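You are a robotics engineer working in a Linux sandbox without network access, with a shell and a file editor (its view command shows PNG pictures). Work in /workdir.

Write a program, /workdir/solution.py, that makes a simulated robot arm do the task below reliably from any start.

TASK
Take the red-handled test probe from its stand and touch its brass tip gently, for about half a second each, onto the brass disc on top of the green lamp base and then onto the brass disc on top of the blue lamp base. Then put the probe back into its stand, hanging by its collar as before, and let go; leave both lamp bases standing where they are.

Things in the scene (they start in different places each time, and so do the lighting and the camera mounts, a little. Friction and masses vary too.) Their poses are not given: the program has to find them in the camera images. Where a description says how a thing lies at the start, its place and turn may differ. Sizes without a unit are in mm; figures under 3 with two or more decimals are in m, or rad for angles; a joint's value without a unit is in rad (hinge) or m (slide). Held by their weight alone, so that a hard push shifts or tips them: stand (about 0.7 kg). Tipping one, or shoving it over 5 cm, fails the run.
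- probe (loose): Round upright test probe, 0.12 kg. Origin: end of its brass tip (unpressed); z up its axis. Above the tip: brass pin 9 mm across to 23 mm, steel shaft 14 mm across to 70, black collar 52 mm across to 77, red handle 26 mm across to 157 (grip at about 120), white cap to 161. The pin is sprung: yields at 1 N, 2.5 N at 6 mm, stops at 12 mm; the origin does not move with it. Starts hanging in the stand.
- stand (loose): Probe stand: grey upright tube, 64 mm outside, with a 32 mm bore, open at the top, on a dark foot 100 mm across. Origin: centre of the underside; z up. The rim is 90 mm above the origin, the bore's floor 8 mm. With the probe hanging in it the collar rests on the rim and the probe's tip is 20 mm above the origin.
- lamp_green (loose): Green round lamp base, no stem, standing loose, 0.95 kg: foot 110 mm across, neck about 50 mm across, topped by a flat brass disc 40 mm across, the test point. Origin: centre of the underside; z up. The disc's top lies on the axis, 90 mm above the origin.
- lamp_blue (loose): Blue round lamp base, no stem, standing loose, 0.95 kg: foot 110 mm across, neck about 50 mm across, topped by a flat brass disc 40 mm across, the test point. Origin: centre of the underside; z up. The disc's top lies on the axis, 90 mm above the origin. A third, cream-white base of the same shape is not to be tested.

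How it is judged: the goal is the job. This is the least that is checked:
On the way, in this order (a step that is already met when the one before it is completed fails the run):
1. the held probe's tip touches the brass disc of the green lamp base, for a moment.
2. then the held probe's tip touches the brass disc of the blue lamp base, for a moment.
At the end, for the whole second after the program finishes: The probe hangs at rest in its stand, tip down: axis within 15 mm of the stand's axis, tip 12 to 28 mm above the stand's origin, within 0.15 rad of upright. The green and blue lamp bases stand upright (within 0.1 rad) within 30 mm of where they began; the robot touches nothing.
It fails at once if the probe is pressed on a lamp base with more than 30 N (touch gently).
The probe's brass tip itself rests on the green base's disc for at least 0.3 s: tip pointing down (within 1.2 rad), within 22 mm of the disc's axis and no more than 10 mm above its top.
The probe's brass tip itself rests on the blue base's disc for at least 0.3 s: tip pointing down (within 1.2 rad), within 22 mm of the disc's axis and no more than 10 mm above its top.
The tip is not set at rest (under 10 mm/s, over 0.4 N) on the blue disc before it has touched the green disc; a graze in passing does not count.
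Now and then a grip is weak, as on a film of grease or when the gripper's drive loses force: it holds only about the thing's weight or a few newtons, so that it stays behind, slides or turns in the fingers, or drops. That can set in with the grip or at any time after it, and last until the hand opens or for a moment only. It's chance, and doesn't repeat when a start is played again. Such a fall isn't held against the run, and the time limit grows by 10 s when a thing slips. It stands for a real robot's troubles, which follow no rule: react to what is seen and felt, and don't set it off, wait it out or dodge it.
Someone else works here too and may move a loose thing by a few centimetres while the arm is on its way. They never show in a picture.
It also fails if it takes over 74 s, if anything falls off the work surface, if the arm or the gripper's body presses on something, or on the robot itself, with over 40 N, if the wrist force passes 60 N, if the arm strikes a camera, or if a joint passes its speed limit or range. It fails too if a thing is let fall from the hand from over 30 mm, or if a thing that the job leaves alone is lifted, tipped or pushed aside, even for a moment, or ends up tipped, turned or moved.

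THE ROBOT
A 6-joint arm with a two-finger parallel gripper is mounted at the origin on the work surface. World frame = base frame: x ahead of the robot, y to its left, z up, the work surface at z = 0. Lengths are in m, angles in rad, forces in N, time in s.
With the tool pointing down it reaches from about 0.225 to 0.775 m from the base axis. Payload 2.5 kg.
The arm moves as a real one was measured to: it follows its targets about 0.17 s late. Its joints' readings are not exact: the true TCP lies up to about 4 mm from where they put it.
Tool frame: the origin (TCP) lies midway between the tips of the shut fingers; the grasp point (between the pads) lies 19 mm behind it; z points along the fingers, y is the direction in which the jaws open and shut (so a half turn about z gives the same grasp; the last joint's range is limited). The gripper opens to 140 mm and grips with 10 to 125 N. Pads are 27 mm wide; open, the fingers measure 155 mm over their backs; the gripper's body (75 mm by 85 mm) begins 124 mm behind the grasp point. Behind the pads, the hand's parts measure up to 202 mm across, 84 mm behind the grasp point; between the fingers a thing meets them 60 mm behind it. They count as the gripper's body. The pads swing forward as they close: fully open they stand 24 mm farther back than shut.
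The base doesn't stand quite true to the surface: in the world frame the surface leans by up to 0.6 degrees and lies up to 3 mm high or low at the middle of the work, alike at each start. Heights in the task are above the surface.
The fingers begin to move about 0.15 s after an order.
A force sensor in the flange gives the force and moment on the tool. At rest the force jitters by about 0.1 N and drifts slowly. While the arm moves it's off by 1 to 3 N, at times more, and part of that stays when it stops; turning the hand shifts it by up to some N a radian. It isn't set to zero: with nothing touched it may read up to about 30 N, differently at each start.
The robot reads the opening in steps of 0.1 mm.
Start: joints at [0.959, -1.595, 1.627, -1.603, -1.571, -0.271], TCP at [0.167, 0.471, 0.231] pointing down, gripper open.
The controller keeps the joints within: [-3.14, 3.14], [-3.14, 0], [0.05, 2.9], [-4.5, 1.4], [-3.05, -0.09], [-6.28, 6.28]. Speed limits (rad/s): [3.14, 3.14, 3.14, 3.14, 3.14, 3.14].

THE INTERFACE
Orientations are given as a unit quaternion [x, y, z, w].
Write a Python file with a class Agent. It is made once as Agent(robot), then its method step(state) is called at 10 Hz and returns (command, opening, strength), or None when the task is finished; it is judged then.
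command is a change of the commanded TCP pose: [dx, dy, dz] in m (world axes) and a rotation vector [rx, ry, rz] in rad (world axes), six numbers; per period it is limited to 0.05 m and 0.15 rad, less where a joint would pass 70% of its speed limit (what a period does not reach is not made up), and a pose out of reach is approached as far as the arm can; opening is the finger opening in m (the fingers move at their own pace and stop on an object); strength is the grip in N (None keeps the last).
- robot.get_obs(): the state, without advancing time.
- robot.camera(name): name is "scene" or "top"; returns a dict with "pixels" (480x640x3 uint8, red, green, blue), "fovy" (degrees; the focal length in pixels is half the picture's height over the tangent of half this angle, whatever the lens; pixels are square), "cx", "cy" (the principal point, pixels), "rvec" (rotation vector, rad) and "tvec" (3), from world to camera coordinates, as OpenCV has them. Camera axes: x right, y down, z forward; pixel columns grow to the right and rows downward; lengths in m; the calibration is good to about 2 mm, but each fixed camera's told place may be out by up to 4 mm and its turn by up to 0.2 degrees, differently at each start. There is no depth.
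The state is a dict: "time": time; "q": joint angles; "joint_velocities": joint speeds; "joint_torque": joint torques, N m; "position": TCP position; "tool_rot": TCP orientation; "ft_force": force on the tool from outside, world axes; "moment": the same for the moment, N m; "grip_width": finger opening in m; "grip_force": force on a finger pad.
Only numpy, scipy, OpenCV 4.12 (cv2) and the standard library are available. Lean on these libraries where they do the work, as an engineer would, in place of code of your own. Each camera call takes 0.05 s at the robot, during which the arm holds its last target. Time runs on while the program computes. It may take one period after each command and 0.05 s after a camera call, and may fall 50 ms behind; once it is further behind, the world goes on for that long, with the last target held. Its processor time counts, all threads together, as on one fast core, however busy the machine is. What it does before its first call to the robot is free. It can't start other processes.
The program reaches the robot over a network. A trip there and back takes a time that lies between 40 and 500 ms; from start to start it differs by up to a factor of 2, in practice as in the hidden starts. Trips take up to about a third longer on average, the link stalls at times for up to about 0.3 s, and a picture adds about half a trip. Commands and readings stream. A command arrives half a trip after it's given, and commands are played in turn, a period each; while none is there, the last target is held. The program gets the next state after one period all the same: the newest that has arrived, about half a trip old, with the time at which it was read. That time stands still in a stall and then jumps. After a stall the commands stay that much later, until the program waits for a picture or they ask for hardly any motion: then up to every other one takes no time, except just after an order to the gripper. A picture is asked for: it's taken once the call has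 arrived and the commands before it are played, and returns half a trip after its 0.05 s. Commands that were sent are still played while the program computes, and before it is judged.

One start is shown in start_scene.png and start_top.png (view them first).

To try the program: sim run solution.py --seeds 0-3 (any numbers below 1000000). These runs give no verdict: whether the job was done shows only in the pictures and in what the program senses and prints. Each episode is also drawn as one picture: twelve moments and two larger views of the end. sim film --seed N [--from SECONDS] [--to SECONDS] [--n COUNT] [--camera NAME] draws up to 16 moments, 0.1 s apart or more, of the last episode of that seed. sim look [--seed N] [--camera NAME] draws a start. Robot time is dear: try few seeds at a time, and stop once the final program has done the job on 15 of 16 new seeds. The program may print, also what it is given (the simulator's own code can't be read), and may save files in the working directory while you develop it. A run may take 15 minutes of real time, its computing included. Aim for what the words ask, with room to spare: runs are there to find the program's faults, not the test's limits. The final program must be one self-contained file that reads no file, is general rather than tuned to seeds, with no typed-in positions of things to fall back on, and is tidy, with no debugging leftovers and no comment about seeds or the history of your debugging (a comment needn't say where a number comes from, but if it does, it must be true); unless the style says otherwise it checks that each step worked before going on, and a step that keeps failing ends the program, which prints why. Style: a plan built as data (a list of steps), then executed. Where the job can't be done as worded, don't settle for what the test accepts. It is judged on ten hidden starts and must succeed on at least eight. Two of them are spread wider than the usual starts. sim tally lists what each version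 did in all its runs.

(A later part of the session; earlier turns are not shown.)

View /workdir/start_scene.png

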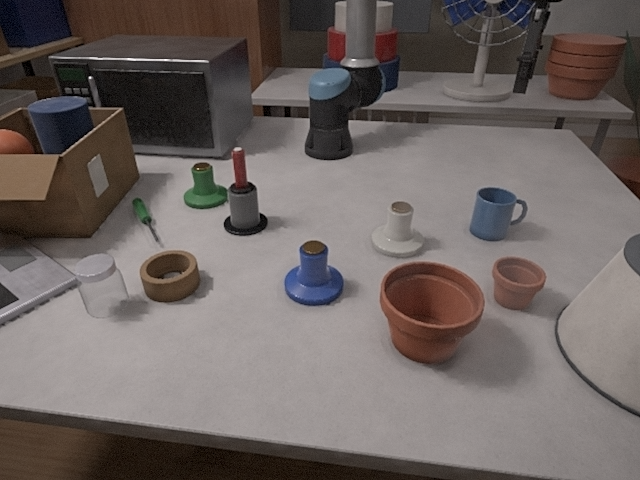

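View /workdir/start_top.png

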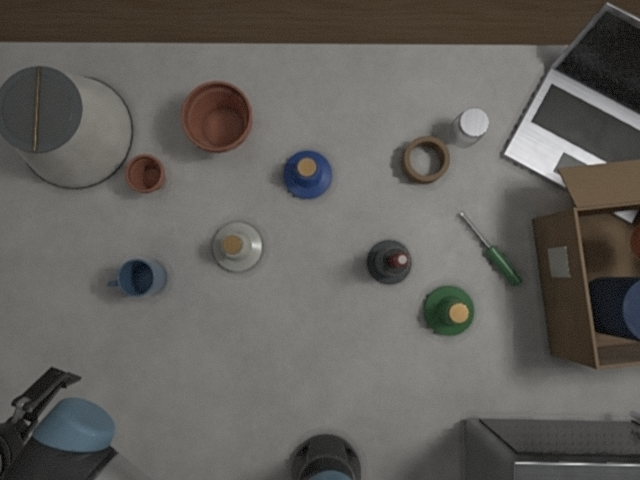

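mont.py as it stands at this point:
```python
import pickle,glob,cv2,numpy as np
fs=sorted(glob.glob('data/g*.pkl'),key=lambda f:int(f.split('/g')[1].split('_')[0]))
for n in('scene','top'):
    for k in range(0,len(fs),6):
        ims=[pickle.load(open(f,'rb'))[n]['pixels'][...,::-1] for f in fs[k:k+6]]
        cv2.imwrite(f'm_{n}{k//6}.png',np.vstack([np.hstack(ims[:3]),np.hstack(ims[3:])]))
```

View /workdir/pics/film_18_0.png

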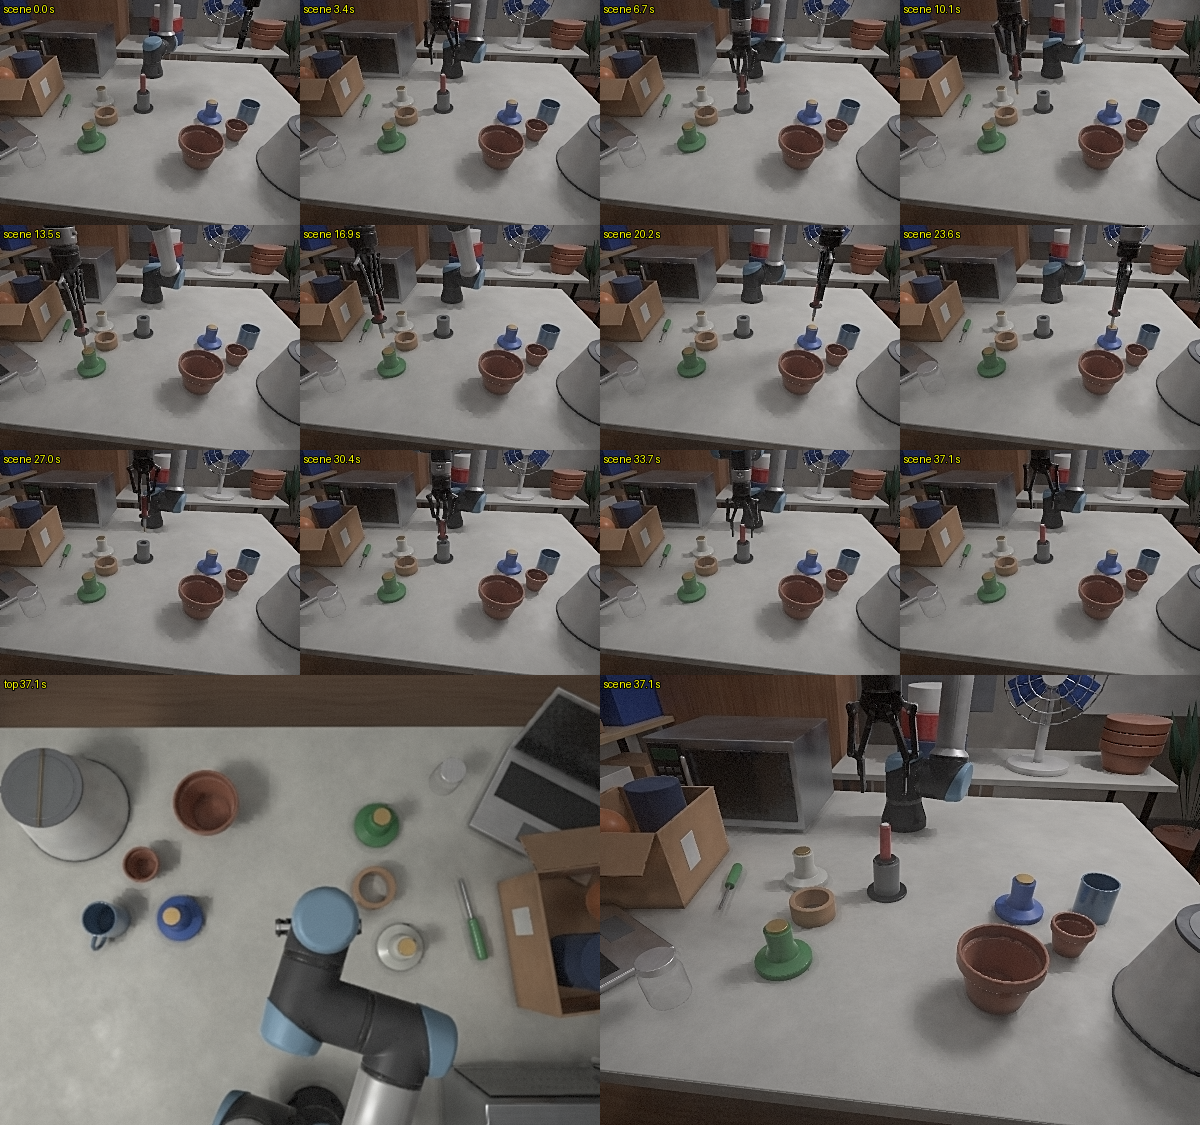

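```bash
cd /workdir; cat > crops.py <<'E'
import pickle,sys,numpy as np,cv2
def proj(c,P):
    f=240/np.tan(np.radians(c['fovy'])/2); R=cv2.Rodrigues(c['rvec'])[0]; q=np.asarray(P)@R.T+c['tvec']; return q[...,:2]/q[...,2:]*f+[c['cx'],c['cy']]
rows=[]
for f in sys.argv[1:]:
    log,pics=pickle.load(open(f,'rb')); r=[]
    print(f,[ (p['tag'],round(p['obs']['grip_width']*1e3,1),round(p['obs']['grip_force'])) for p in pics])
    for p in pics:
        if p['tag'] in('start','end','hover'): continue
        c=p['scene']; u,v=proj(c,p['obs']['position']-[0,0,.06])
        im=cv2.getRectSubPix(c['pixels'][...,::-1].copy(),(70,130),(int(u)+.5,int(v)+.5)); im=cv2.resize(im,None,fx=3,fy=3,interpolation=cv2.INTER_CUBIC)
        cv2.putText(im,p['tag'],(2,14),0,.5,(0,255,255)); r.append(im)
    rows.append(np.hstack(r))
cv2.imwrite('z.png',np.vstack(rows))
E
python3 crops.py logs/e218[3-6].pkl
```

View /workdir/z.png

```text
logs/e2183.pkl [('start', 140.0, 0), ('hover', 80.0, 0), ('pre', 80.0, 0), ('closed', 24.9, 39), ('lifted', 24.9, 39), ('hovergreen', 24.9, 39), ('ongreen', 24.9, 39), ('hoverblue', 24.9, 39), ('onblue', 24.9, 39), ('hoverstand', 24.9, 39), ('in', 24.9, 42), ('end', 80.0, 0)]
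logs/e2184.pkl [('start', 140.0, 0), ('hover', 80.0, 0), ('pre', 80.0, 0), ('closed', 24.9, 39), ('lifted', 24.9, 39), ('hovergreen', 24.9, 39), ('ongreen', 24.9, 39), ('hoverblue', 24.9, 39), ('onblue', 24.9, 39), ('hoverstand', 24.9, 39), ('in', 24.9, 42), ('end', 80.0, 0)]
logs/e2185.pkl [('start', 140.0, 0), ('hover', 80.0, 0), ('pre', 80.0, 0), ('closed', 24.9, 39), ('lifted', 24.9, 39), ('hovergreen', 24.9, 39), ('ongreen', 24.9, 39), ('hoverblue', 24.9, 39), ('onblue', 24.9, 39), ('hoverstand', 24.9, 39), ('in', 24.9, 41), ('end', 80.0, 0)]
logs/e2186.pkl [('start', 140.0, 0), ('hover', 80.0, 0), ('pre', 80.0, 0), ('closed', 24.9, 39), ('lifted', 24.9, 39), ('hovergreen', 24.9, 39), ('ongreen', 24.9, 39), ('hoverblue', 24.9, 39), ('onblue', 24.9, 39), ('hoverstand', 24.9, 39), ('in', 24.9, 41), ('end', 80.0, 0)]
```

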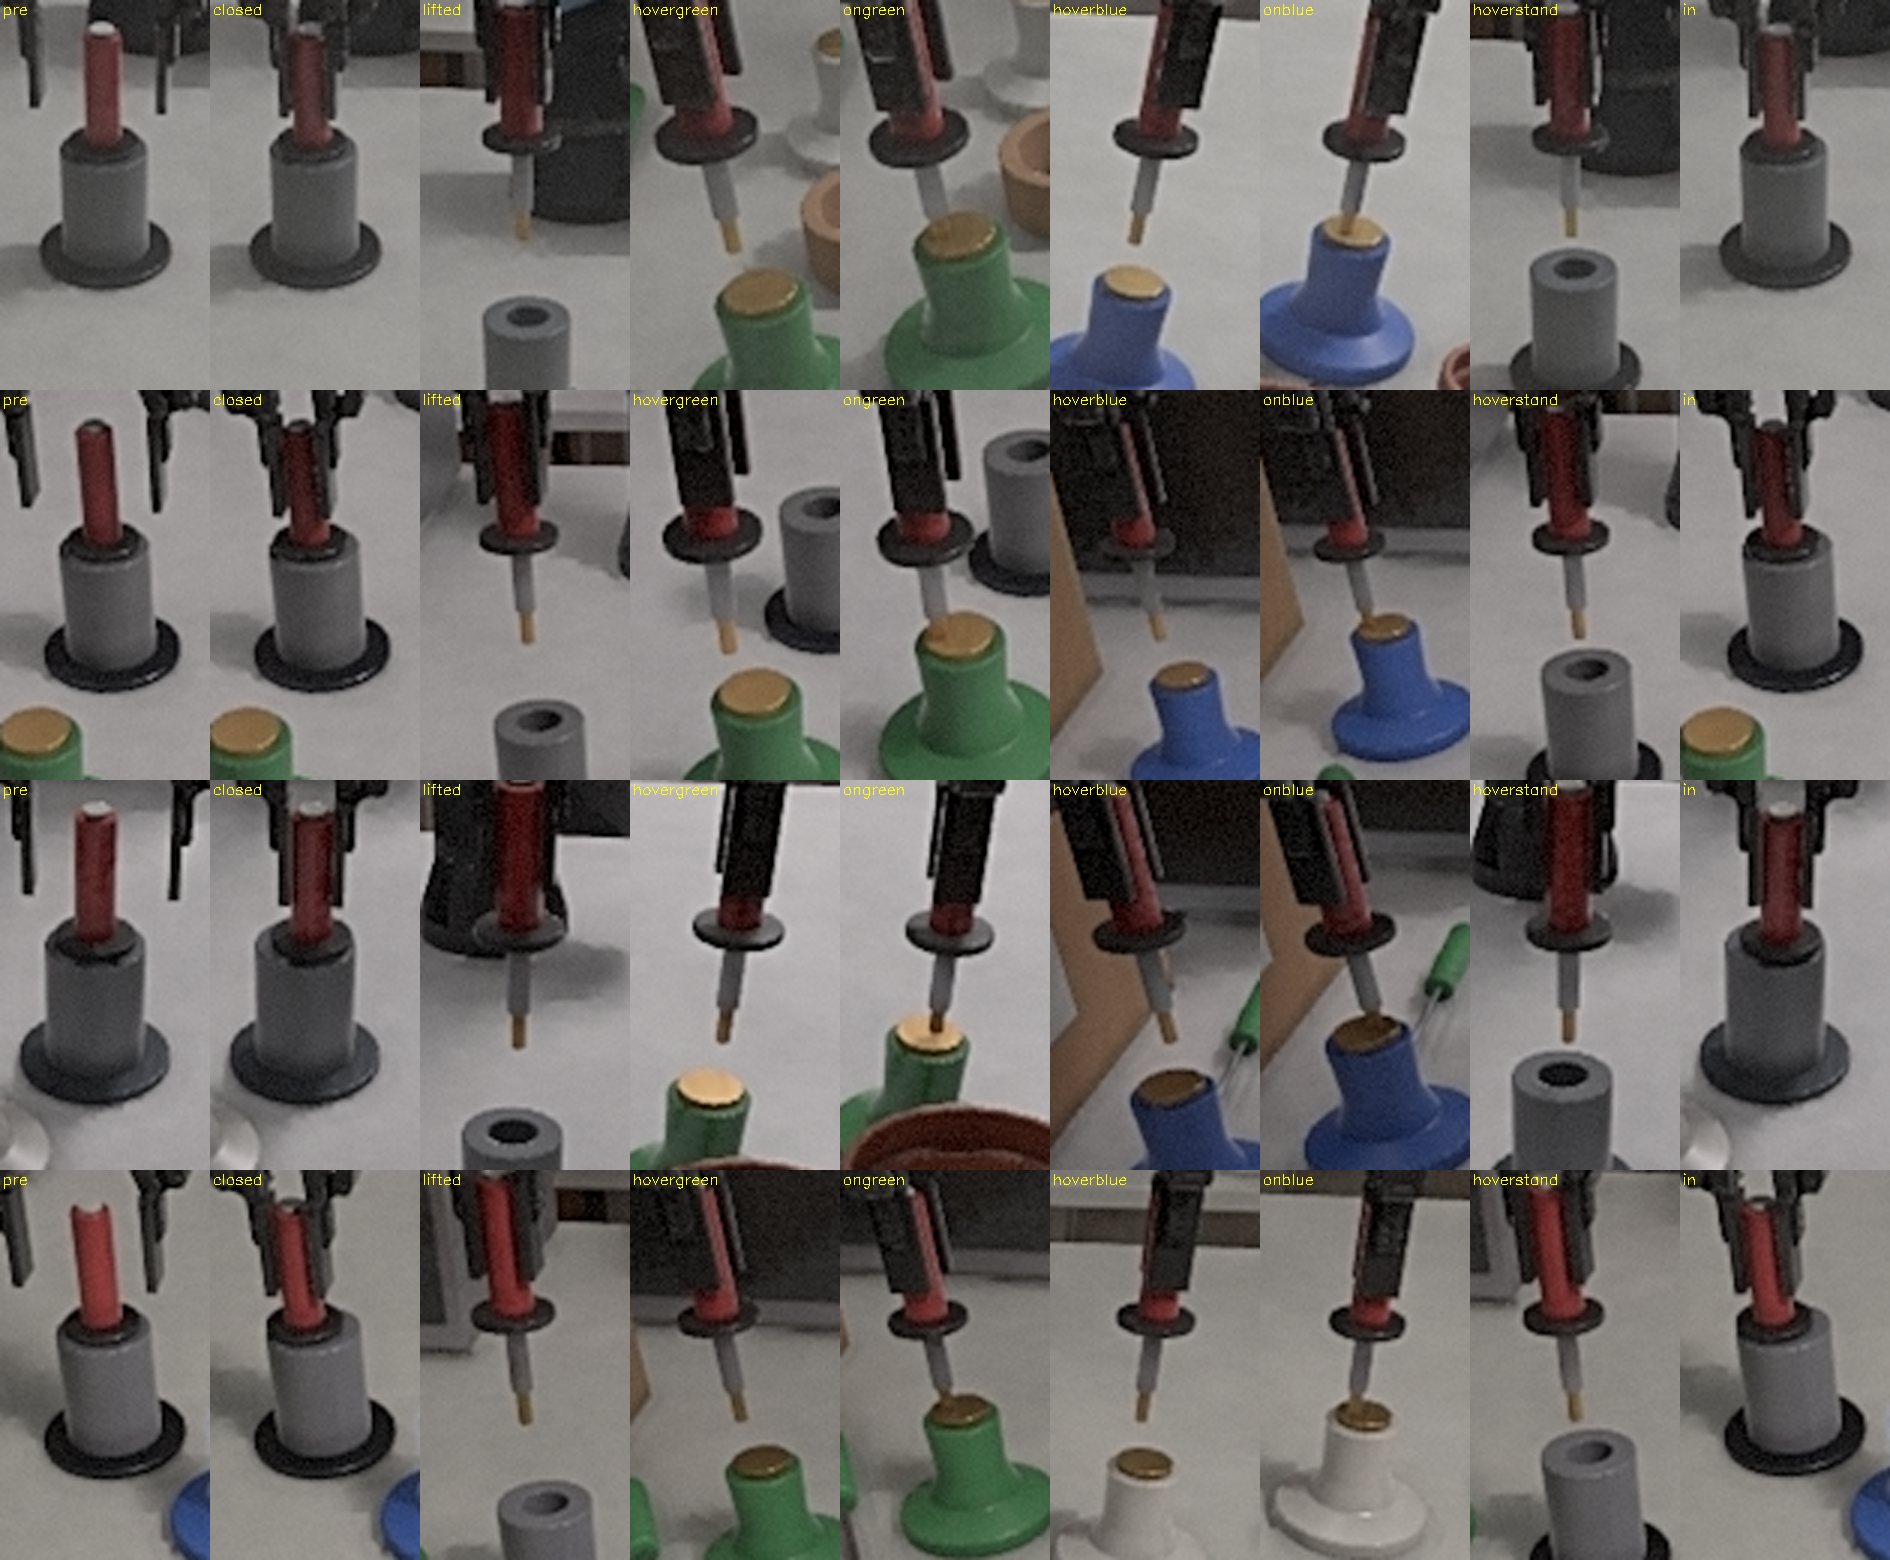

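```bash
cd /workdir; cat > vis.py <<'E'
import cv2
import numpy as np
from scipy.spatial.transform import Rotation
cv2.setNumThreads(1)
UP = np.array([0.0, 0.0, 1.0])

def unit(v): return v / np.linalg.norm(v)

def lamp_shape(colour):
    profile = [(0, 55), (8, 55), (21, 33), (50, 24.5), (86, 25.5)]
    body = [(z0, z1, r0, r1, {colour: 1}) for (z0, r0), (z1, r1) in zip(profile, profile[1:])]
    return body + [(86, 90, 20, 20, {"brass": 2})]

STAND = [(0, 8, 50, 50, {"dark": 2}), (8, 90, 32, 32, {"dark": 1})]
BORE = [(90, 90.1, 16, 16, {"dark": 3})]
PROBE = [(0, 23, 4.5, 4.5, {"brass": 2, "dark": .5}), (23, 70, 7, 7, {"dark": .5}), (70, 77, 26, 26, {"dark": 1.2}),
         (77, 157, 13, 13, {"red": 1, "dark": .8}), (157, 161, 10, 10, {})]
def raised(shape, dz): return [(a+dz, b+dz, c, d, e) for a, b, c, d, e in shape]
LOADED = STAND + [(90,97,26,26,{"dark":2}),(97,177,13,13,{"red":2,"dark":1.5}),(177,181,10,10,{})]
SHAPES = {"green": lamp_shape("green"), "blue": lamp_shape("blue"), "stand": LOADED}

class View:
    CHANNELS = {
        "green": (lambda r, g, b: (g - np.maximum(r, b)) / (r + g + b + 60), 0.012),
        "blue": (lambda r, g, b: (b - np.maximum(r, g)) / (r + g + b + 60), 0.015),
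        "red": (lambda r, g, b: (r - g - np.abs(g - b)) / (r + g + b + 60), 0.015),
        "brass": (lambda r, g, b: (np.minimum(r, g) - b) / (r + g + b + 60), 0.012),
        "dark": (lambda r, g, b: -np.log(r + g + b + 90), 0.06),
    }
    def __init__(self, shot, offset=(0, 0)):
        self.rot = cv2.Rodrigues(np.asarray(shot["rvec"], float))[0]
        self.eye = -self.rot.T @ shot["tvec"]
        self.focal = shot["pixels"].shape[0] / 2 / np.tan(np.radians(shot["fovy"]) / 2)
        self.centre = np.array([shot["cx"], shot["cy"]]) + offset
        self.rgb = cv2.split(cv2.GaussianBlur(shot["pixels"].astype(np.float32), (0, 0), 0.7))
        self._edges = {}
    def project(self, points):
        local = (points - self.eye) @ self.rot.T
        return self.centre + self.focal * local[..., :2] / local[..., 2:]
    def on_plane(self, pixel, point, normal):
        ray = np.append((pixel - self.centre) / self.focal, 1) @ self.rot
        return self.eye + ray * ((point - self.eye) @ normal) / (ray @ normal)
    def edges(self, channel):
        if channel not in self._edges:
            formula, knee = self.CHANNELS[channel]
            gx, gy = gradient(formula(*self.rgb))
            norm = np.sqrt(gx * gx + gy * gy + knee * knee)
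            self._edges[channel] = cv2.copyMakeBorder(cv2.merge([gx / norm, gy / norm]), *[PAD] * 4, cv2.BORDER_CONSTANT)
        return self._edges[channel]
    def outlines(self, shape, origin, axis):
        side = unit(np.cross(axis, [0.6, 0.8, 0.013]))
        ring = CIRCLE @ np.array([side, np.cross(axis, side)])
        level = (self.eye - origin) @ axis * 1e3
        out = []
        for z0, z1, r0, r1, paint in sorted(shape, key=lambda s: -abs((s[0] + s[1]) / 2 - level)):
            points = origin + 1e-3 * np.vstack([z0 * axis + r0 * ring, z1 * axis + r1 * ring])
            out.append((self.project(points), paint))
        return out
    def match(self, shape, origin, axis, reach, hidden=()):
        outlines = self.outlines(shape, origin, axis)
        allp = np.vstack([o for o, _ in outlines])
        low = np.floor(allp.min(0)).astype(int) - 3
        size = np.ceil(allp.max(0)).astype(int) + 4 - low
        x0, y0 = low - reach + PAD
        x1, y1 = low + size + reach + PAD
        if min(x0, y0) < 0 or x1 > 640 + 2 * PAD or y1 > 480 + 2 * PAD:
            return np.zeros(2), 0.0
        def draw(layers):
            canvas = np.zeros(size[::-1] * FINE, np.float32)
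            for pixels, value in layers:
                corners = np.round(((pixels - low + 0.5) * FINE - 0.5) * 16).astype(np.int32)
                cv2.fillConvexPoly(canvas, cv2.convexHull(corners), value, shift=4)
            return cv2.resize(canvas, tuple(size), interpolation=cv2.INTER_AREA)
        visible = 1 - cv2.dilate(draw([(self.project(h), 1) for h in hidden]), None)
        score, total = 0, 1e-6
        for channel in {c for _, paint in outlines for c in paint}:
            gx, gy = gradient(draw([(o, paint.get(channel, 0)) for o, paint in outlines]))
            template = cv2.merge([gx * visible, gy * visible])
            total += np.linalg.norm(template, axis=2).sum()
            score = score + cv2.matchTemplate(self.edges(channel)[y0:y1, x0:x1], template, cv2.TM_CCORR)
        _, best, _, (u, v) = cv2.minMaxLoc(score[1:-1, 1:-1])
        shift = np.array([u + 1 + vertex(score[v + 1, u:u + 3]), v + 1 + vertex(score[v:v + 3, u + 1])]) - reach
        return shift, best / total
    def settle(self, shape, origin, axis, reach, height, hidden=()):
        for r in (reach, 4):
            shift, score = self.match(shape, origin, axis, r, hidden)
            mid = origin + height * axis
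            origin = origin + self.on_plane(self.project(mid) + shift, mid, UP) - mid
        return origin, score
PAD = 150; FINE = 4
CIRCLE = np.array([[np.cos(a), np.sin(a)] for a in np.linspace(0, 2 * np.pi, 32, endpoint=False)])
def gradient(image):
    return cv2.Sobel(image, -1, 1, 0, scale=1 / 8), cv2.Sobel(image, -1, 0, 1, scale=1 / 8)
def vertex(three):
    a, b, c = three
    return float(np.clip((c - a) / (2 * max(2 * b - a - c, 1e-6)), -1, 1))
def search(view, shape):
    tiles = [np.array([x, y, 0]) for x in np.arange(0.27, 0.85, 0.16) for y in np.arange(-0.48, 0.5, 0.16)]
    return sorted((view.settle(shape, t, UP, 24, 0.02) for t in tiles), key=lambda f: -f[1])
E
cat > tv.py <<'E'
import pickle,glob,time,numpy as np,cv2
from vis import *
np.set_printoptions(precision=1,suppress=True,linewidth=200)
fs=sorted(glob.glob('data/g*.pkl'),key=lambda f:int(f.split('/g')[1].split('_')[0]))
rows=[]
for f in fs:
    d=pickle.load(open(f,'rb')); t=time.process_time(); T=View(d['top']); S=View(d['scene']); out=''; r=[]
    for k,sh in SHAPES.items():
        c=search(T,sh); p,s=c[0]; s2=max(x[1] for x in c if np.linalg.norm(x[0]-p)>.05)
        p,s=T.settle(sh,p,UP,4,.05)
        sf,ss=S.match(sh,p,UP,12)
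        out+=' | %s %s %.2f/%.2f sc %s %.2f'%(k,p[:2]*1e3,s,s2,sf,ss)
        for V,o,n in((T,0,'top'),(S,sf,'scene')):
            u=(V.project(p+.06*UP)+o).astype(int)-[40,55]; im=cv2.resize(d[n]['pixels'][u[1]:u[1]+100,u[0]:u[0]+80,::-1],None,fx=4,fy=4,interpolation=cv2.INTER_CUBIC)
            for ol,_ in V.outlines(sh,p,UP):
                for q in cv2.convexHull(((ol+o-u+.5)*4-.5).astype('f4'))[:,0]: cv2.circle(im,tuple(int(round(x)) for x in q),1,(0,255,255),-1)
            r.append(im)
    rows.append(np.hstack(r)); print('%.2f'%(time.process_time()-t),out)
cv2.imwrite('z.png',np.vstack([rows[i] for i in (0,3,4,7)]))
E
python3 tv.py
```

View /workdir/z.png

```text
Traceback (most recent call last):
  File "/workdir/tv.py", line 14, in <module>
    u=(V.project(p+.06*UP)+o).astype(int)-[40,55]; im=cv2.resize(d[n]['pixels'][u[1]:u[1]+100,u[0]:u[0]+80,::-1],None,fx=4,fy=4,interpolation=cv2.INTER_CUBIC)
                                                      ~~~~~~~~~~^^^^^^^^^^^^^^^^^^^^^^^^^^^^^^^^^^^^^^^^^^^^^^^^^^^^^^^^^^^^^^^^^^^^^^^^^^^^^^^^^^^^^^^^^^^^^^
cv2.error: OpenCV(4.12.0) /io/opencv/modules/imgproc/src/resize.cpp:4208: error: (-215:Assertion failed) !ssize.empty() in function 'resize'
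```

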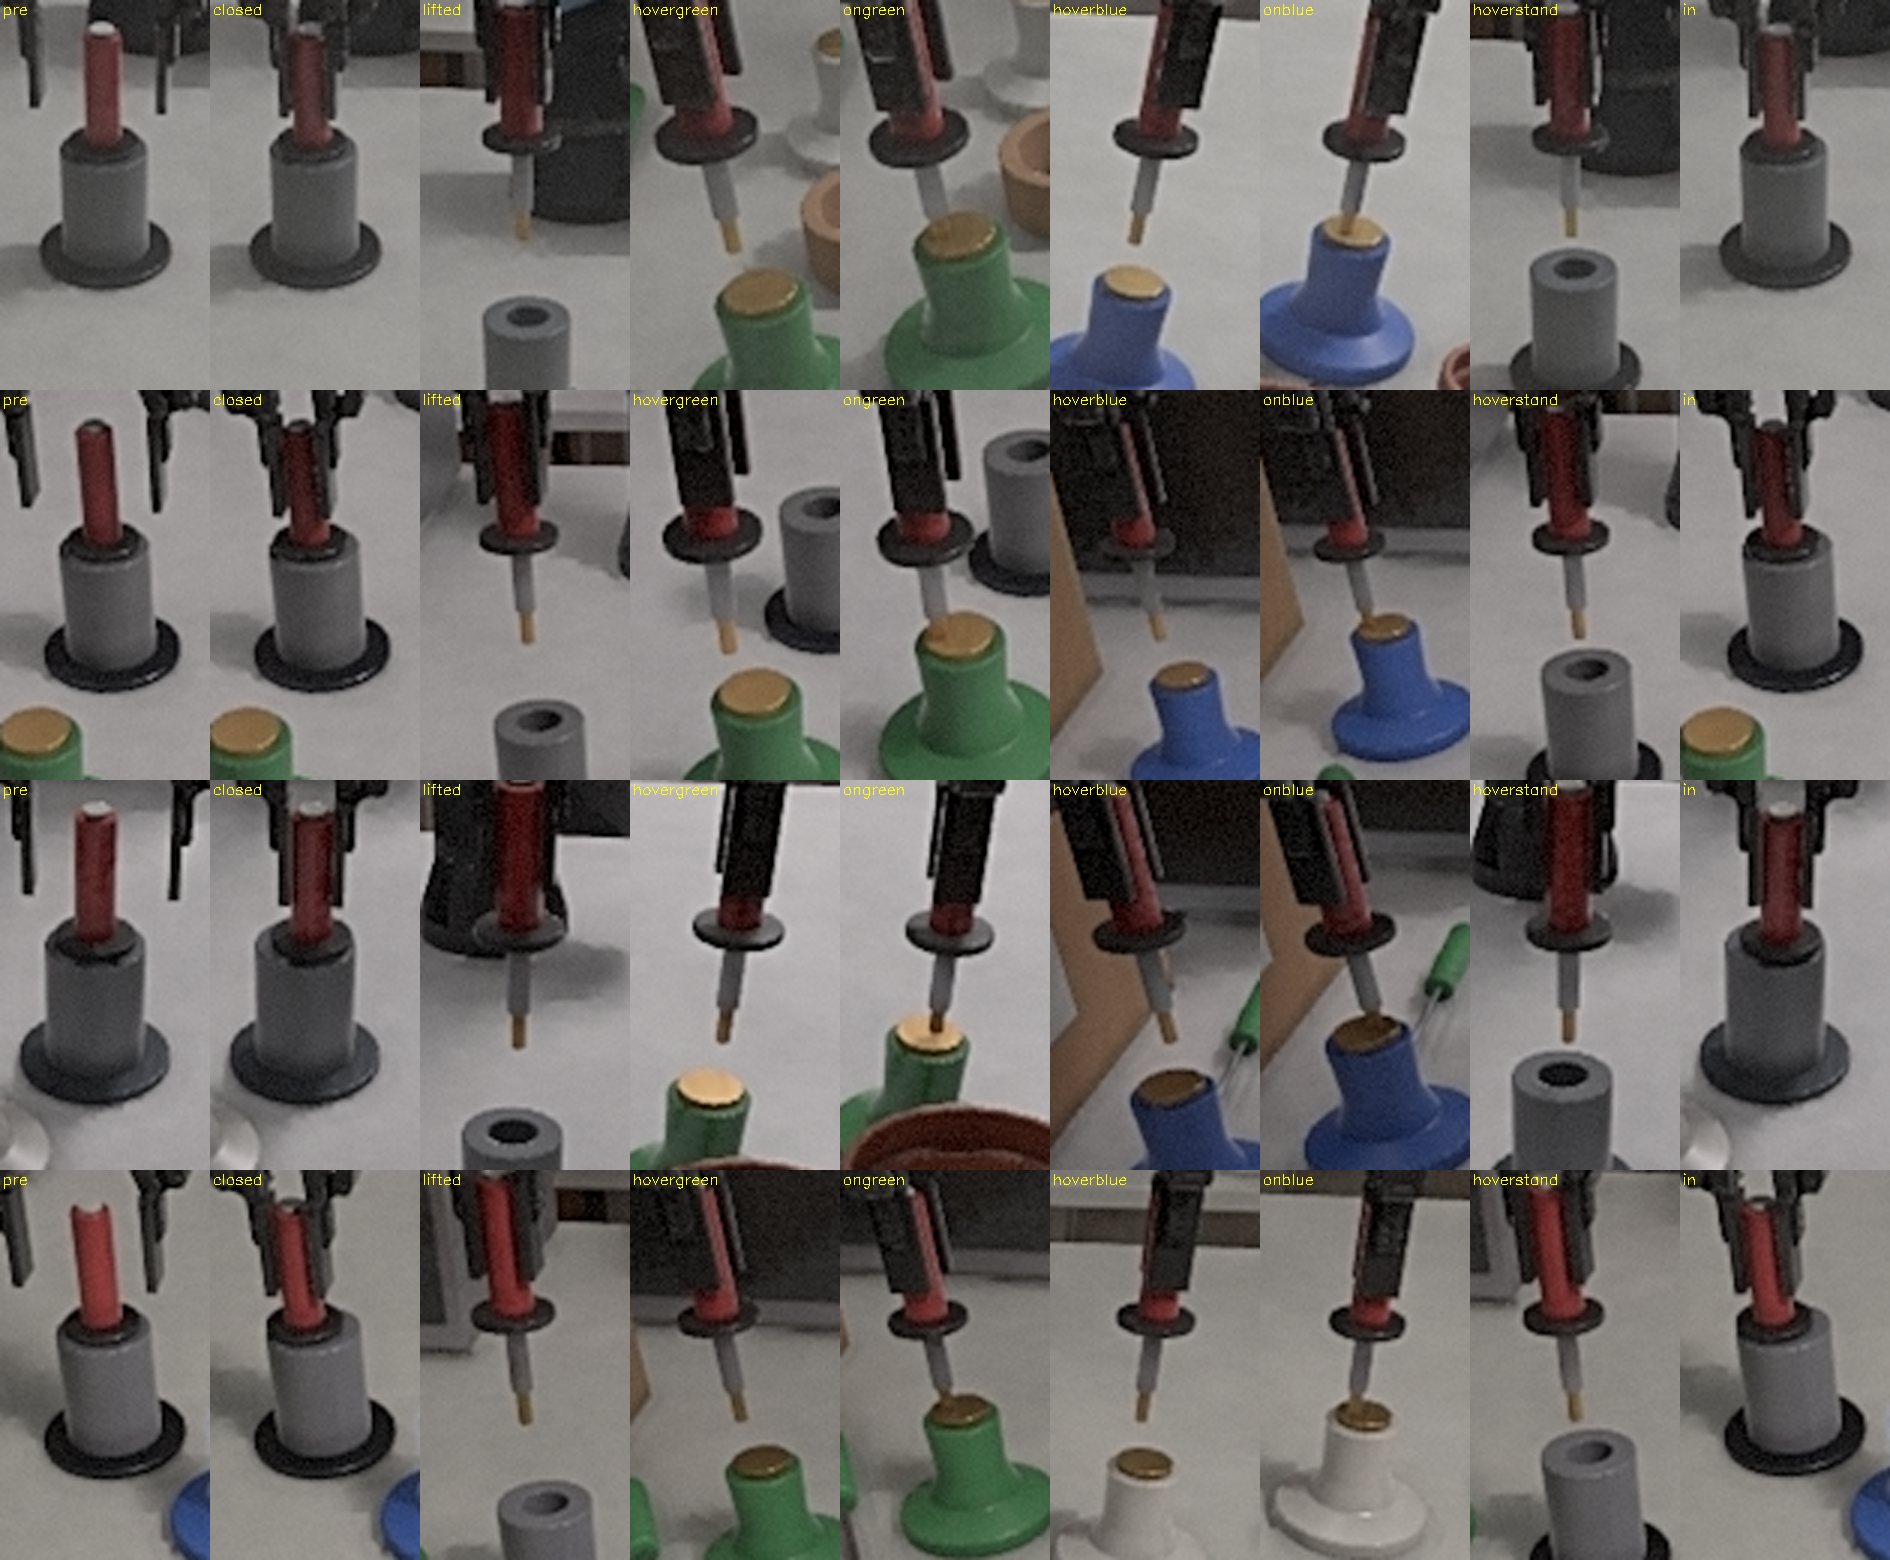

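```bash
cd /workdir; sed -i 's/t, UP, 24, 0.02/t, UP, 42, 0.02/' vis.py; python3 tv.py
```

View /workdir/z.png

```text
1.68  | green [545.6 233.7] 0.79/0.37 sc [-3.7  3.8] 0.47 | blue [ 559.6 -317.3] 0.87/0.38 sc [-3.6  1.2] 0.79 | stand [542.4  65.5] 0.76/0.25 sc [-3.6  2. ] 0.77
1.38  | green [ 701.3 -159.4] 0.79/0.38 sc [ 0.9 -4.8] 0.67 | blue [474.3 320.1] 0.92/0.42 sc [-1.  -3.8] 0.77 | stand [429.2   6.4] 0.80/0.25 sc [-0.5 -3.8] 0.75
1.43  | green [703.8 -53. ] 0.77/0.40 sc [ 2.8 -0.9] 0.70 | blue [ 427.4 -324.8] 0.89/0.43 sc [ 2.9 -0.7] 0.80 | stand [497.  -53.4] 0.80/0.26 sc [ 1.2 -0.6] 0.83
1.46  | green [ 510.7 -272.5] 0.82/0.36 sc [2.2 0.2] 0.80 | blue [613.3  -5. ] 0.92/0.42 sc [ 1.7 -0.3] 0.78 | stand [ 527.  -118.2] 0.81/0.28 sc [ 1.3 -0.1] 0.86
1.55  | green [555.3 347.9] 0.82/0.43 sc [1.  0.2] 0.50 | blue [ 464.6 -251.2] 0.91/0.45 sc [-0.4 -1.5] 0.76 | stand [548.7 -73.4] 0.78/0.25 sc [-0.1 -0.5] 0.56
1.36  | green [697.   12.2] 0.81/0.36 sc [-0.5  0.3] 0.71 | blue [367.3 209.8] 0.91/0.43 sc [-0.9 -0.4] 0.79 | stand [548.9 -37.6] 0.81/0.30 sc [-1.1 -0.4] 0.74
1.41  | green [597.9 -77.8] 0.73/0.30 sc [0.5 0.8] 0.68 | blue [ 411.9 -252.9] 0.87/0.34 sc [ 0.8 -0.2] 0.78 | stand [548.7  65.4] 0.74/0.25 sc [0.6 0.8] 0.61
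1.46  | green [ 478.8 -219.5] 0.81/0.39 sc [ 1.6 -0.6] 0.71 | blue [597.1  -4.5] 0.91/0.41 sc [ 1.6 -0.9] 0.76 | stand [499.   88.7] 0.80/0.31 sc [ 1.4 -0.3] 0.84
1.38  | green [598.3 -29.5] 0.80/0.37 sc [0.9 1.7] 0.63 | blue [ 402.6 -202.6] 0.92/0.48 sc [1. 0.] 0.72 | stand [503.4 155.2] 0.82/0.28 sc [0.7 1.7] 0.75
1.36  | green [541.6 196.4] 0.82/0.38 sc [ 0.4 -1.6] 0.66 | blue [712.7 -94.1] 0.91/0.49 sc [ 2.4 -4.3] 0.81 | stand [ 554.9 -116.1] 0.82/0.28 sc [ 1.2 -2.1] 0.73
1.36  | green [687.2 -32.8] 0.78/0.37 sc [2.6 0.5] 0.62 | blue [ 404.8 -252.4] 0.89/0.45 sc [ 1.6 -0.1] 0.73 | stand [505.4 -54.2] 0.76/0.22 sc [1.7 0.1] 0.72
1.37  | green [ 497.8 -364.7] 0.80/0.39 sc [-0.4  0.4] 0.66 | blue [520.4 286.1] 0.91/0.47 sc [-1.1  0.9] 0.64 | stand [481.1 -38.6] 0.78/0.25 sc [-1.2  0.3] 0.63
```

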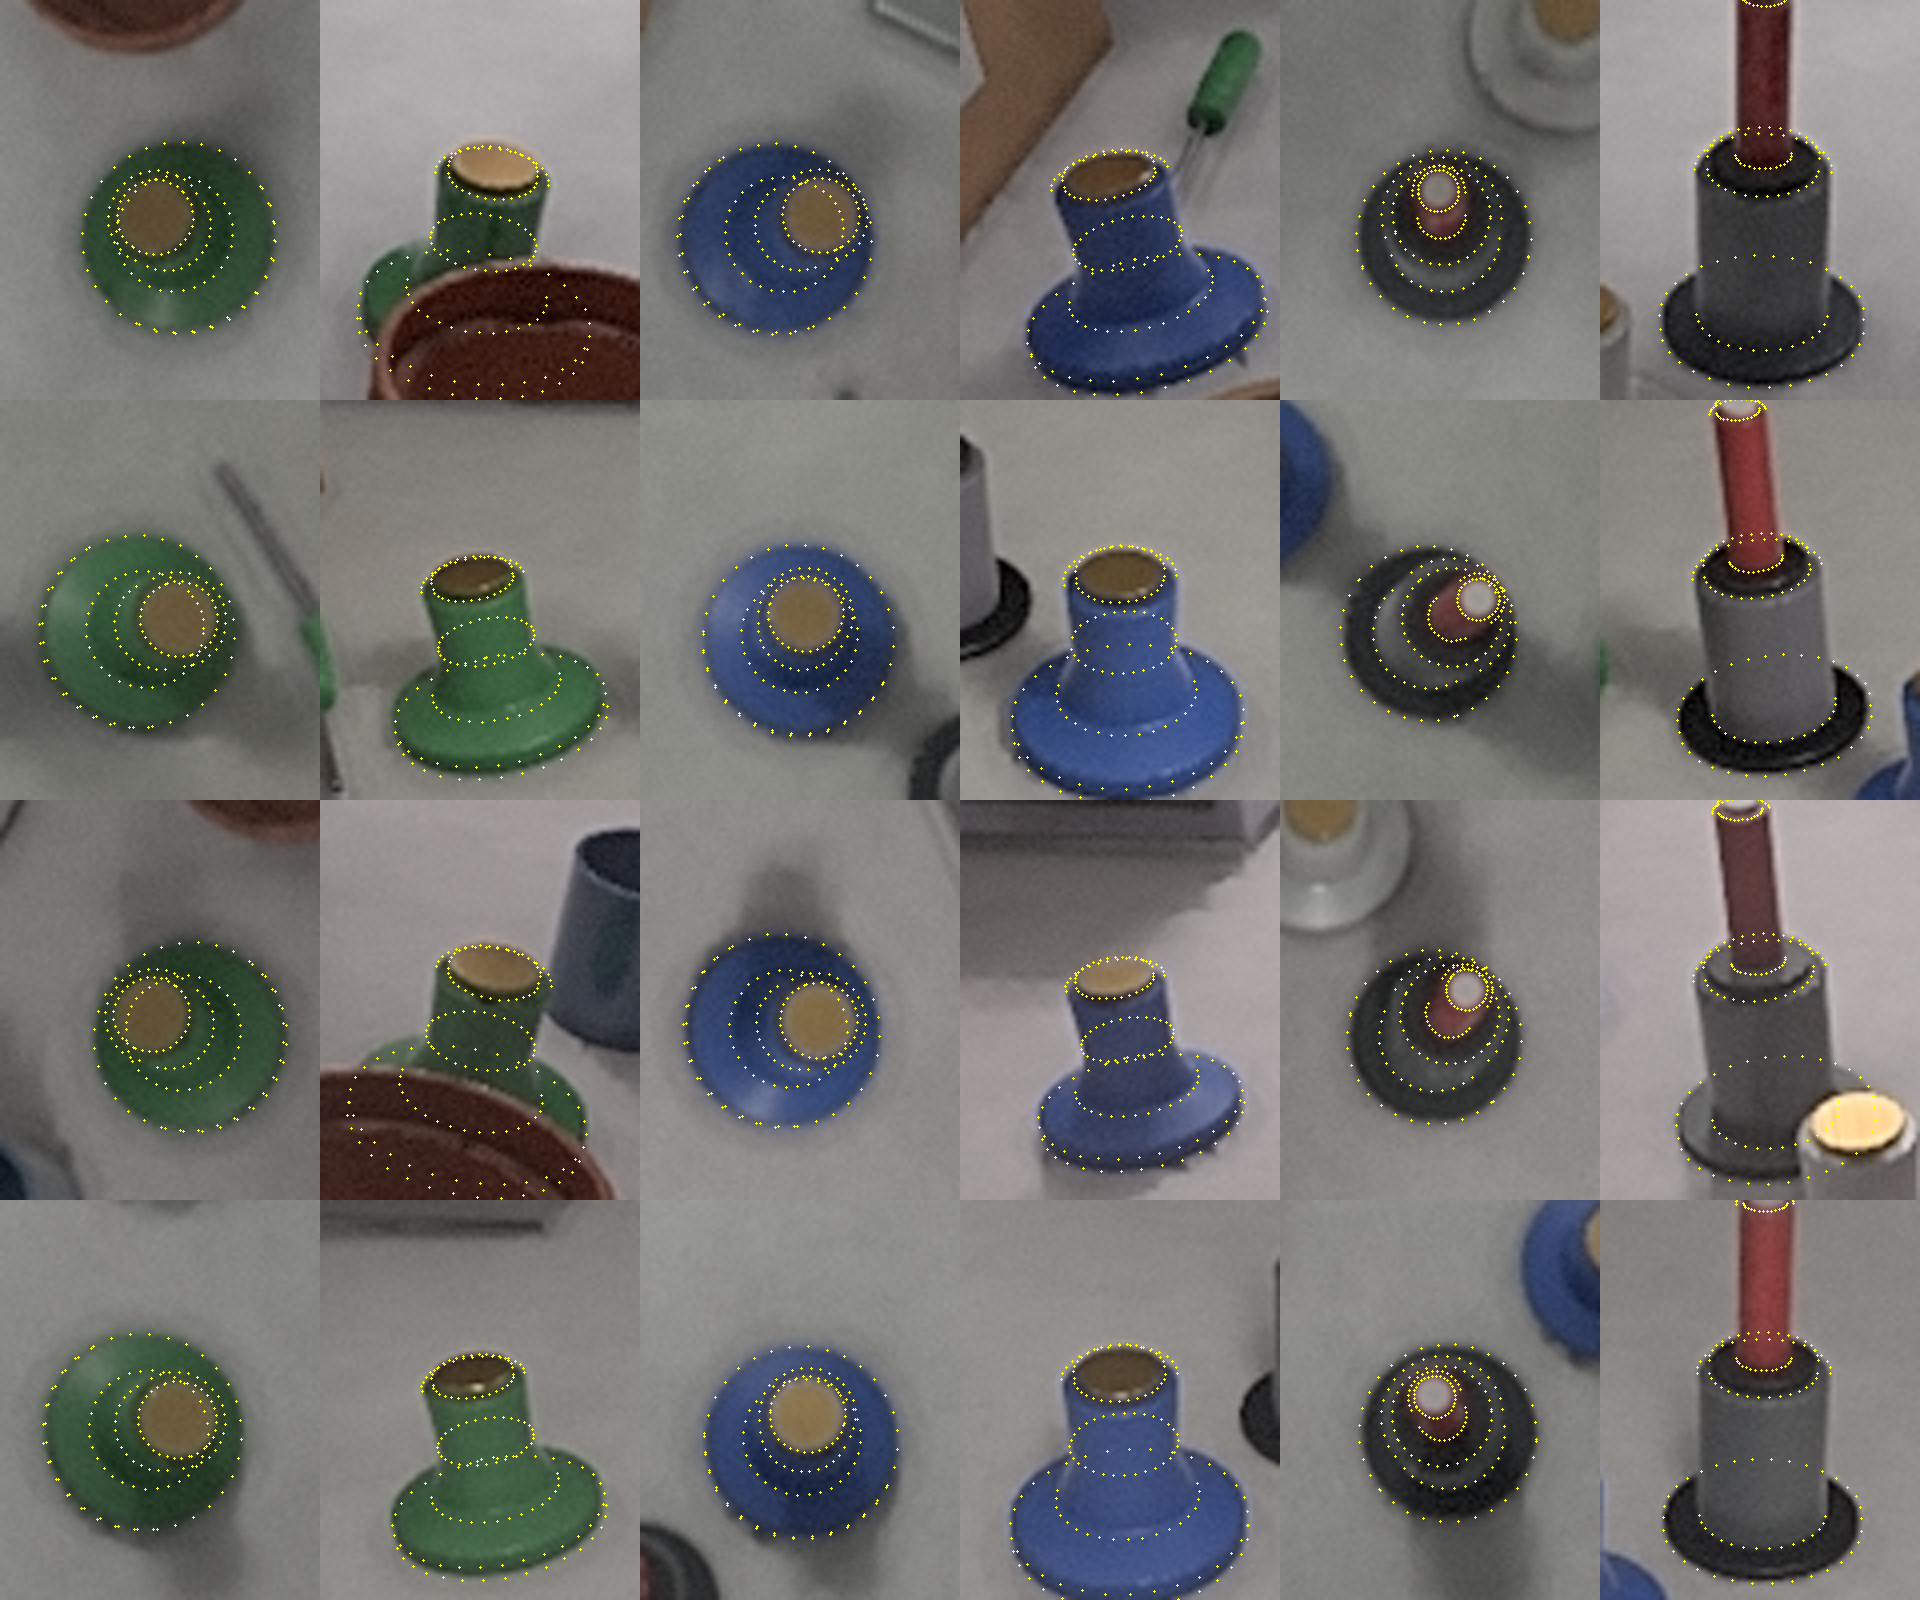

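```bash
cd /workdir; cat > th.py <<'E'
import pickle,glob,time,numpy as np,cv2,itertools
from vis import *
np.set_printoptions(precision=1,suppress=True,linewidth=200)
def fk(q):
    T=np.eye(4)
    for t,d,a,al in zip(q,[.1625,0,0,.1333,.0997,.0996],[0,-.425,-.3922,0,0,0],[np.pi/2,0,0,np.pi/2,-np.pi/2,0]):
        c,s,ca,sa=np.cos(t),np.sin(t),np.cos(al),np.sin(al); T=T@np.array([[c,-s*ca,s*sa,a*c],[s,c*ca,-c*sa,a*s],[0,sa,ca,d],[0,0,0,1]])
    return np.diag([-1,-1,1,1])@T
for f in sorted(glob.glob('logs/e*.pkl')):
    log,pics=pickle.load(open(f,'rb'))
    for l in log[::120]:
        T=fk(l['q']); print(T[:3,:3].T@(l['position']-T[:3,3])*1e3, (Rotation.from_matrix(T[:3,:3]).inv()*Rotation.from_quat(l['tool_rot'])).as_rotvec(degrees=True))
    T=View(pics[0]['top']); S=View(pics[0]['scene']); P={};O={}
    for k,sh in SHAPES.items():
        P[k]=T.settle(sh,search(T,sh)[0][0],UP,4,.05)[0]; O[k]=S.match(sh,P[k],UP,12)[0]
    for p in pics[1:]:
        k='green' if 'green' in p['tag'] else 'blue' if 'blue' in p['tag'] else 'stand'
        V=View(p['scene'],O[k]); o=p['obs']; R=Rotation.from_quat(o['tool_rot']); out=''
        held=p['tag'] in('lifted','hovergreen','hoverblue','hoverstand')
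        sh=SHAPES[k] if k!='stand' or not held else STAND+BORE
        q,s=V.settle(sh,P[k],UP,40,.05); out+='%-10s moved %s %.2f'%(p['tag'],(q-P[k])[:2]*1e3,s)
        if held:
            box=o['position']+R.apply(np.array(list(itertools.product([-.014,.014],[-.022,.022],[0,-.1])))); res=[]
            t=time.process_time()
            for th in np.arange(-8,8.1,1):
                ax=-(R*Rotation.from_euler('y',th,degrees=True)).as_matrix()[:,2]; org=o['position']-.101*ax
                res.append((*V.match(PROBE,org,ax,8,[box]),th))
            b=max(res,key=lambda r:r[1]); out+=' held %s %.2f tilt %d t=%.2f '%(*b,time.process_time()-t)+str((np.array([r[1] for r in res])*100).astype(int))
        print(out)
E
python3 th.py
```

```text
[ -0.6  -0.3 243.8] [  0.   0. -90.]
[  0.4  -0.6 243.8] [ -0.  -0. -90.]
[ -0.6  -0.3 243.8] [  0.   0. -90.]
hover      moved [0.2 0.1] 0.73
pre        moved [0.3 0. ] 0.75
closed     moved [ 0.8 -0.6] 0.67
lifted     moved [1.1 0.1] 0.83 held [-1.5 -0.6] 0.39 tilt 2 t=0.20 [31 32 33 33 35 36 37 37 38 38 38 38 38 38 37 36 35]
hovergreen moved [0.2 0.1] 0.67 held [-6.7  1.6] 0.73 tilt 1 t=0.24 [37 42 48 53 58 63 67 69 72 72 71 64 54 44 36 31 28]
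ongreen    moved [0.2 0.2] 0.67
hoverblue  moved [-0.  -0.1] 0.77 held [-2.2  0.8] 0.73 tilt 0 t=0.19 [41 46 52 59 64 67 71 73 73 72 69 66 61 57 52 46 39]
onblue     moved [-0.2 -0.1] 0.77
hoverstand moved [1.1 0.2] 0.83 held [-0.7 -1. ] 0.45 tilt 1 t=0.16 [36 36 38 39 41 42 43 44 45 45 45 44 44 43 42 41 40]
in         moved [ 1.1 -0.6] 0.67
end        moved [ 0.8 -0.3] 0.74
[ -0.6  -0.3 243.8] [  0.   0. -90.]
[  0.3  -0.6 243.8] [ -0.   0. -90.]
[ -0.6  -0.4 243.7] [ -0.   0. -90.]
hover      moved [-0.   0.1] 0.84
pre        moved [ 0.  -0.1] 0.82
closed     moved [ 0.4 -1.1] 0.70
lifted     moved [0.6 0.1] 0.86 held [-1.1  0.1] 0.77 tilt 3 t=0.18 [61 64 68 70 72 72 73 74 75 76 77 77 76 75 74 71 69]
hovergreen moved [ 0.1 -0.1] 0.70 held [-7.4  1.9] 0.73 tilt 0 t=0.21 [36 43 49 54 61 65 69 72 72 68 58 47 37 31 28 27 26]
ongreen    moved [0.1 0.2] 0.71
hoverblue  moved [0.1 0.1] 0.80 held [-1.7  3.9] 0.36 tilt -4 t=0.19 [32 33 35 36 36 36 34 33 31 31 31 32 32 31 30 27 24]
onblue     moved [-0.6 -0.4] 0.80
hoverstand moved [0.8 0.1] 0.86 held [-1.2 -0.2] 0.78 tilt 2 t=0.19 [63 67 69 71 73 74 75 76 77 78 78 77 76 74 72 71 69]
in         moved [ 0.6 -1.2] 0.72
end        moved [ 0.5 -1.2] 0.83
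[ -0.6  -0.3 243.8] [  0.   0. -90.]
[ -0.   -0.7 243.7] [ -0.  -0. -90.]
[ -0.7  -0.2 243.8] [  0.   0. -90.]
hover      moved [0. 0.] 0.78
pre        moved [0.2 0. ] 0.78
closed     moved [0.8 1.5] 0.62
lifted     moved [0.8 0.2] 0.82 held [ 2.  -0.8] 0.43 tilt -4 t=0.16 [42 42 42 42 43 43 43 42 41 40 38 38 37 37 37 37 38]
hovergreen moved [-0.4  0.2] 0.48 held [ 2.9 -2. ] 0.72 tilt 0 t=0.19 [31 41 47 55 61 65 70 70 71 70 68 64 58 52 45 39 36]
ongreen    moved [-0.5  0.7] 0.47
hoverblue  moved [0.6 0.5] 0.78 held [3.  0.6] 0.72 tilt 1 t=0.19 [33 43 51 56 61 63 67 69 70 71 70 70 65 62 57 51 47]
onblue     moved [0.3 0.2] 0.79
hoverstand moved [0.9 0.2] 0.81 held [ 1.7 -0. ] 0.67 tilt 1 t=0.21 [56 57 59 61 62 64 65 66 67 67 67 66 66 65 64 63 62]
in         moved [1.5 0.8] 0.63
end        moved [1.2 2.1] 0.72
[ -0.6  -0.3 243.8] [  0.   0. -90.]
[  0.5  -0.5 243.7] [ -0.  -0. -90.]
[ -0.6  -0.4 243.8] [  0.   0. -90.]
hover      moved [0.1 0.1] 0.86
pre        moved [0.2 0.1] 0.86
closed     moved [ 0.7 -2.9] 0.64
lifted     moved [ 1. -0.] 0.85 held [-2.9 -0.4] 0.80 tilt 0 t=0.18 [62 65 68 71 72 76 78 79 79 78 78 78 78 77 76 73 70]
hovergreen moved [ 0.  -0.1] 0.80 held [-4.9 -0.3] 0.68 tilt 1 t=0.19 [48 53 57 61 64 65 67 67 68 68 66 66 63 61 55 46 36]
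ongreen    moved [-0.1 -0.1] 0.80
hoverblue  moved [-0.1 -0. ] 0.79 held [-2.9  0.6] 0.79 tilt -1 t=0.18 [46 53 61 66 71 74 76 78 77 76 73 70 65 60 54 45 35]
onblue     moved [-0.1 -0. ] 0.79
hoverstand moved [1.  0.1] 0.85 held [-2.4 -0.7] 0.79 tilt 3 t=0.15 [61 64 66 68 71 75 77 78 78 77 77 78 78 77 76 73 71]
in         moved [ 0.8 -3.1] 0.63
end        moved [ 0.5 -3.2] 0.78
```

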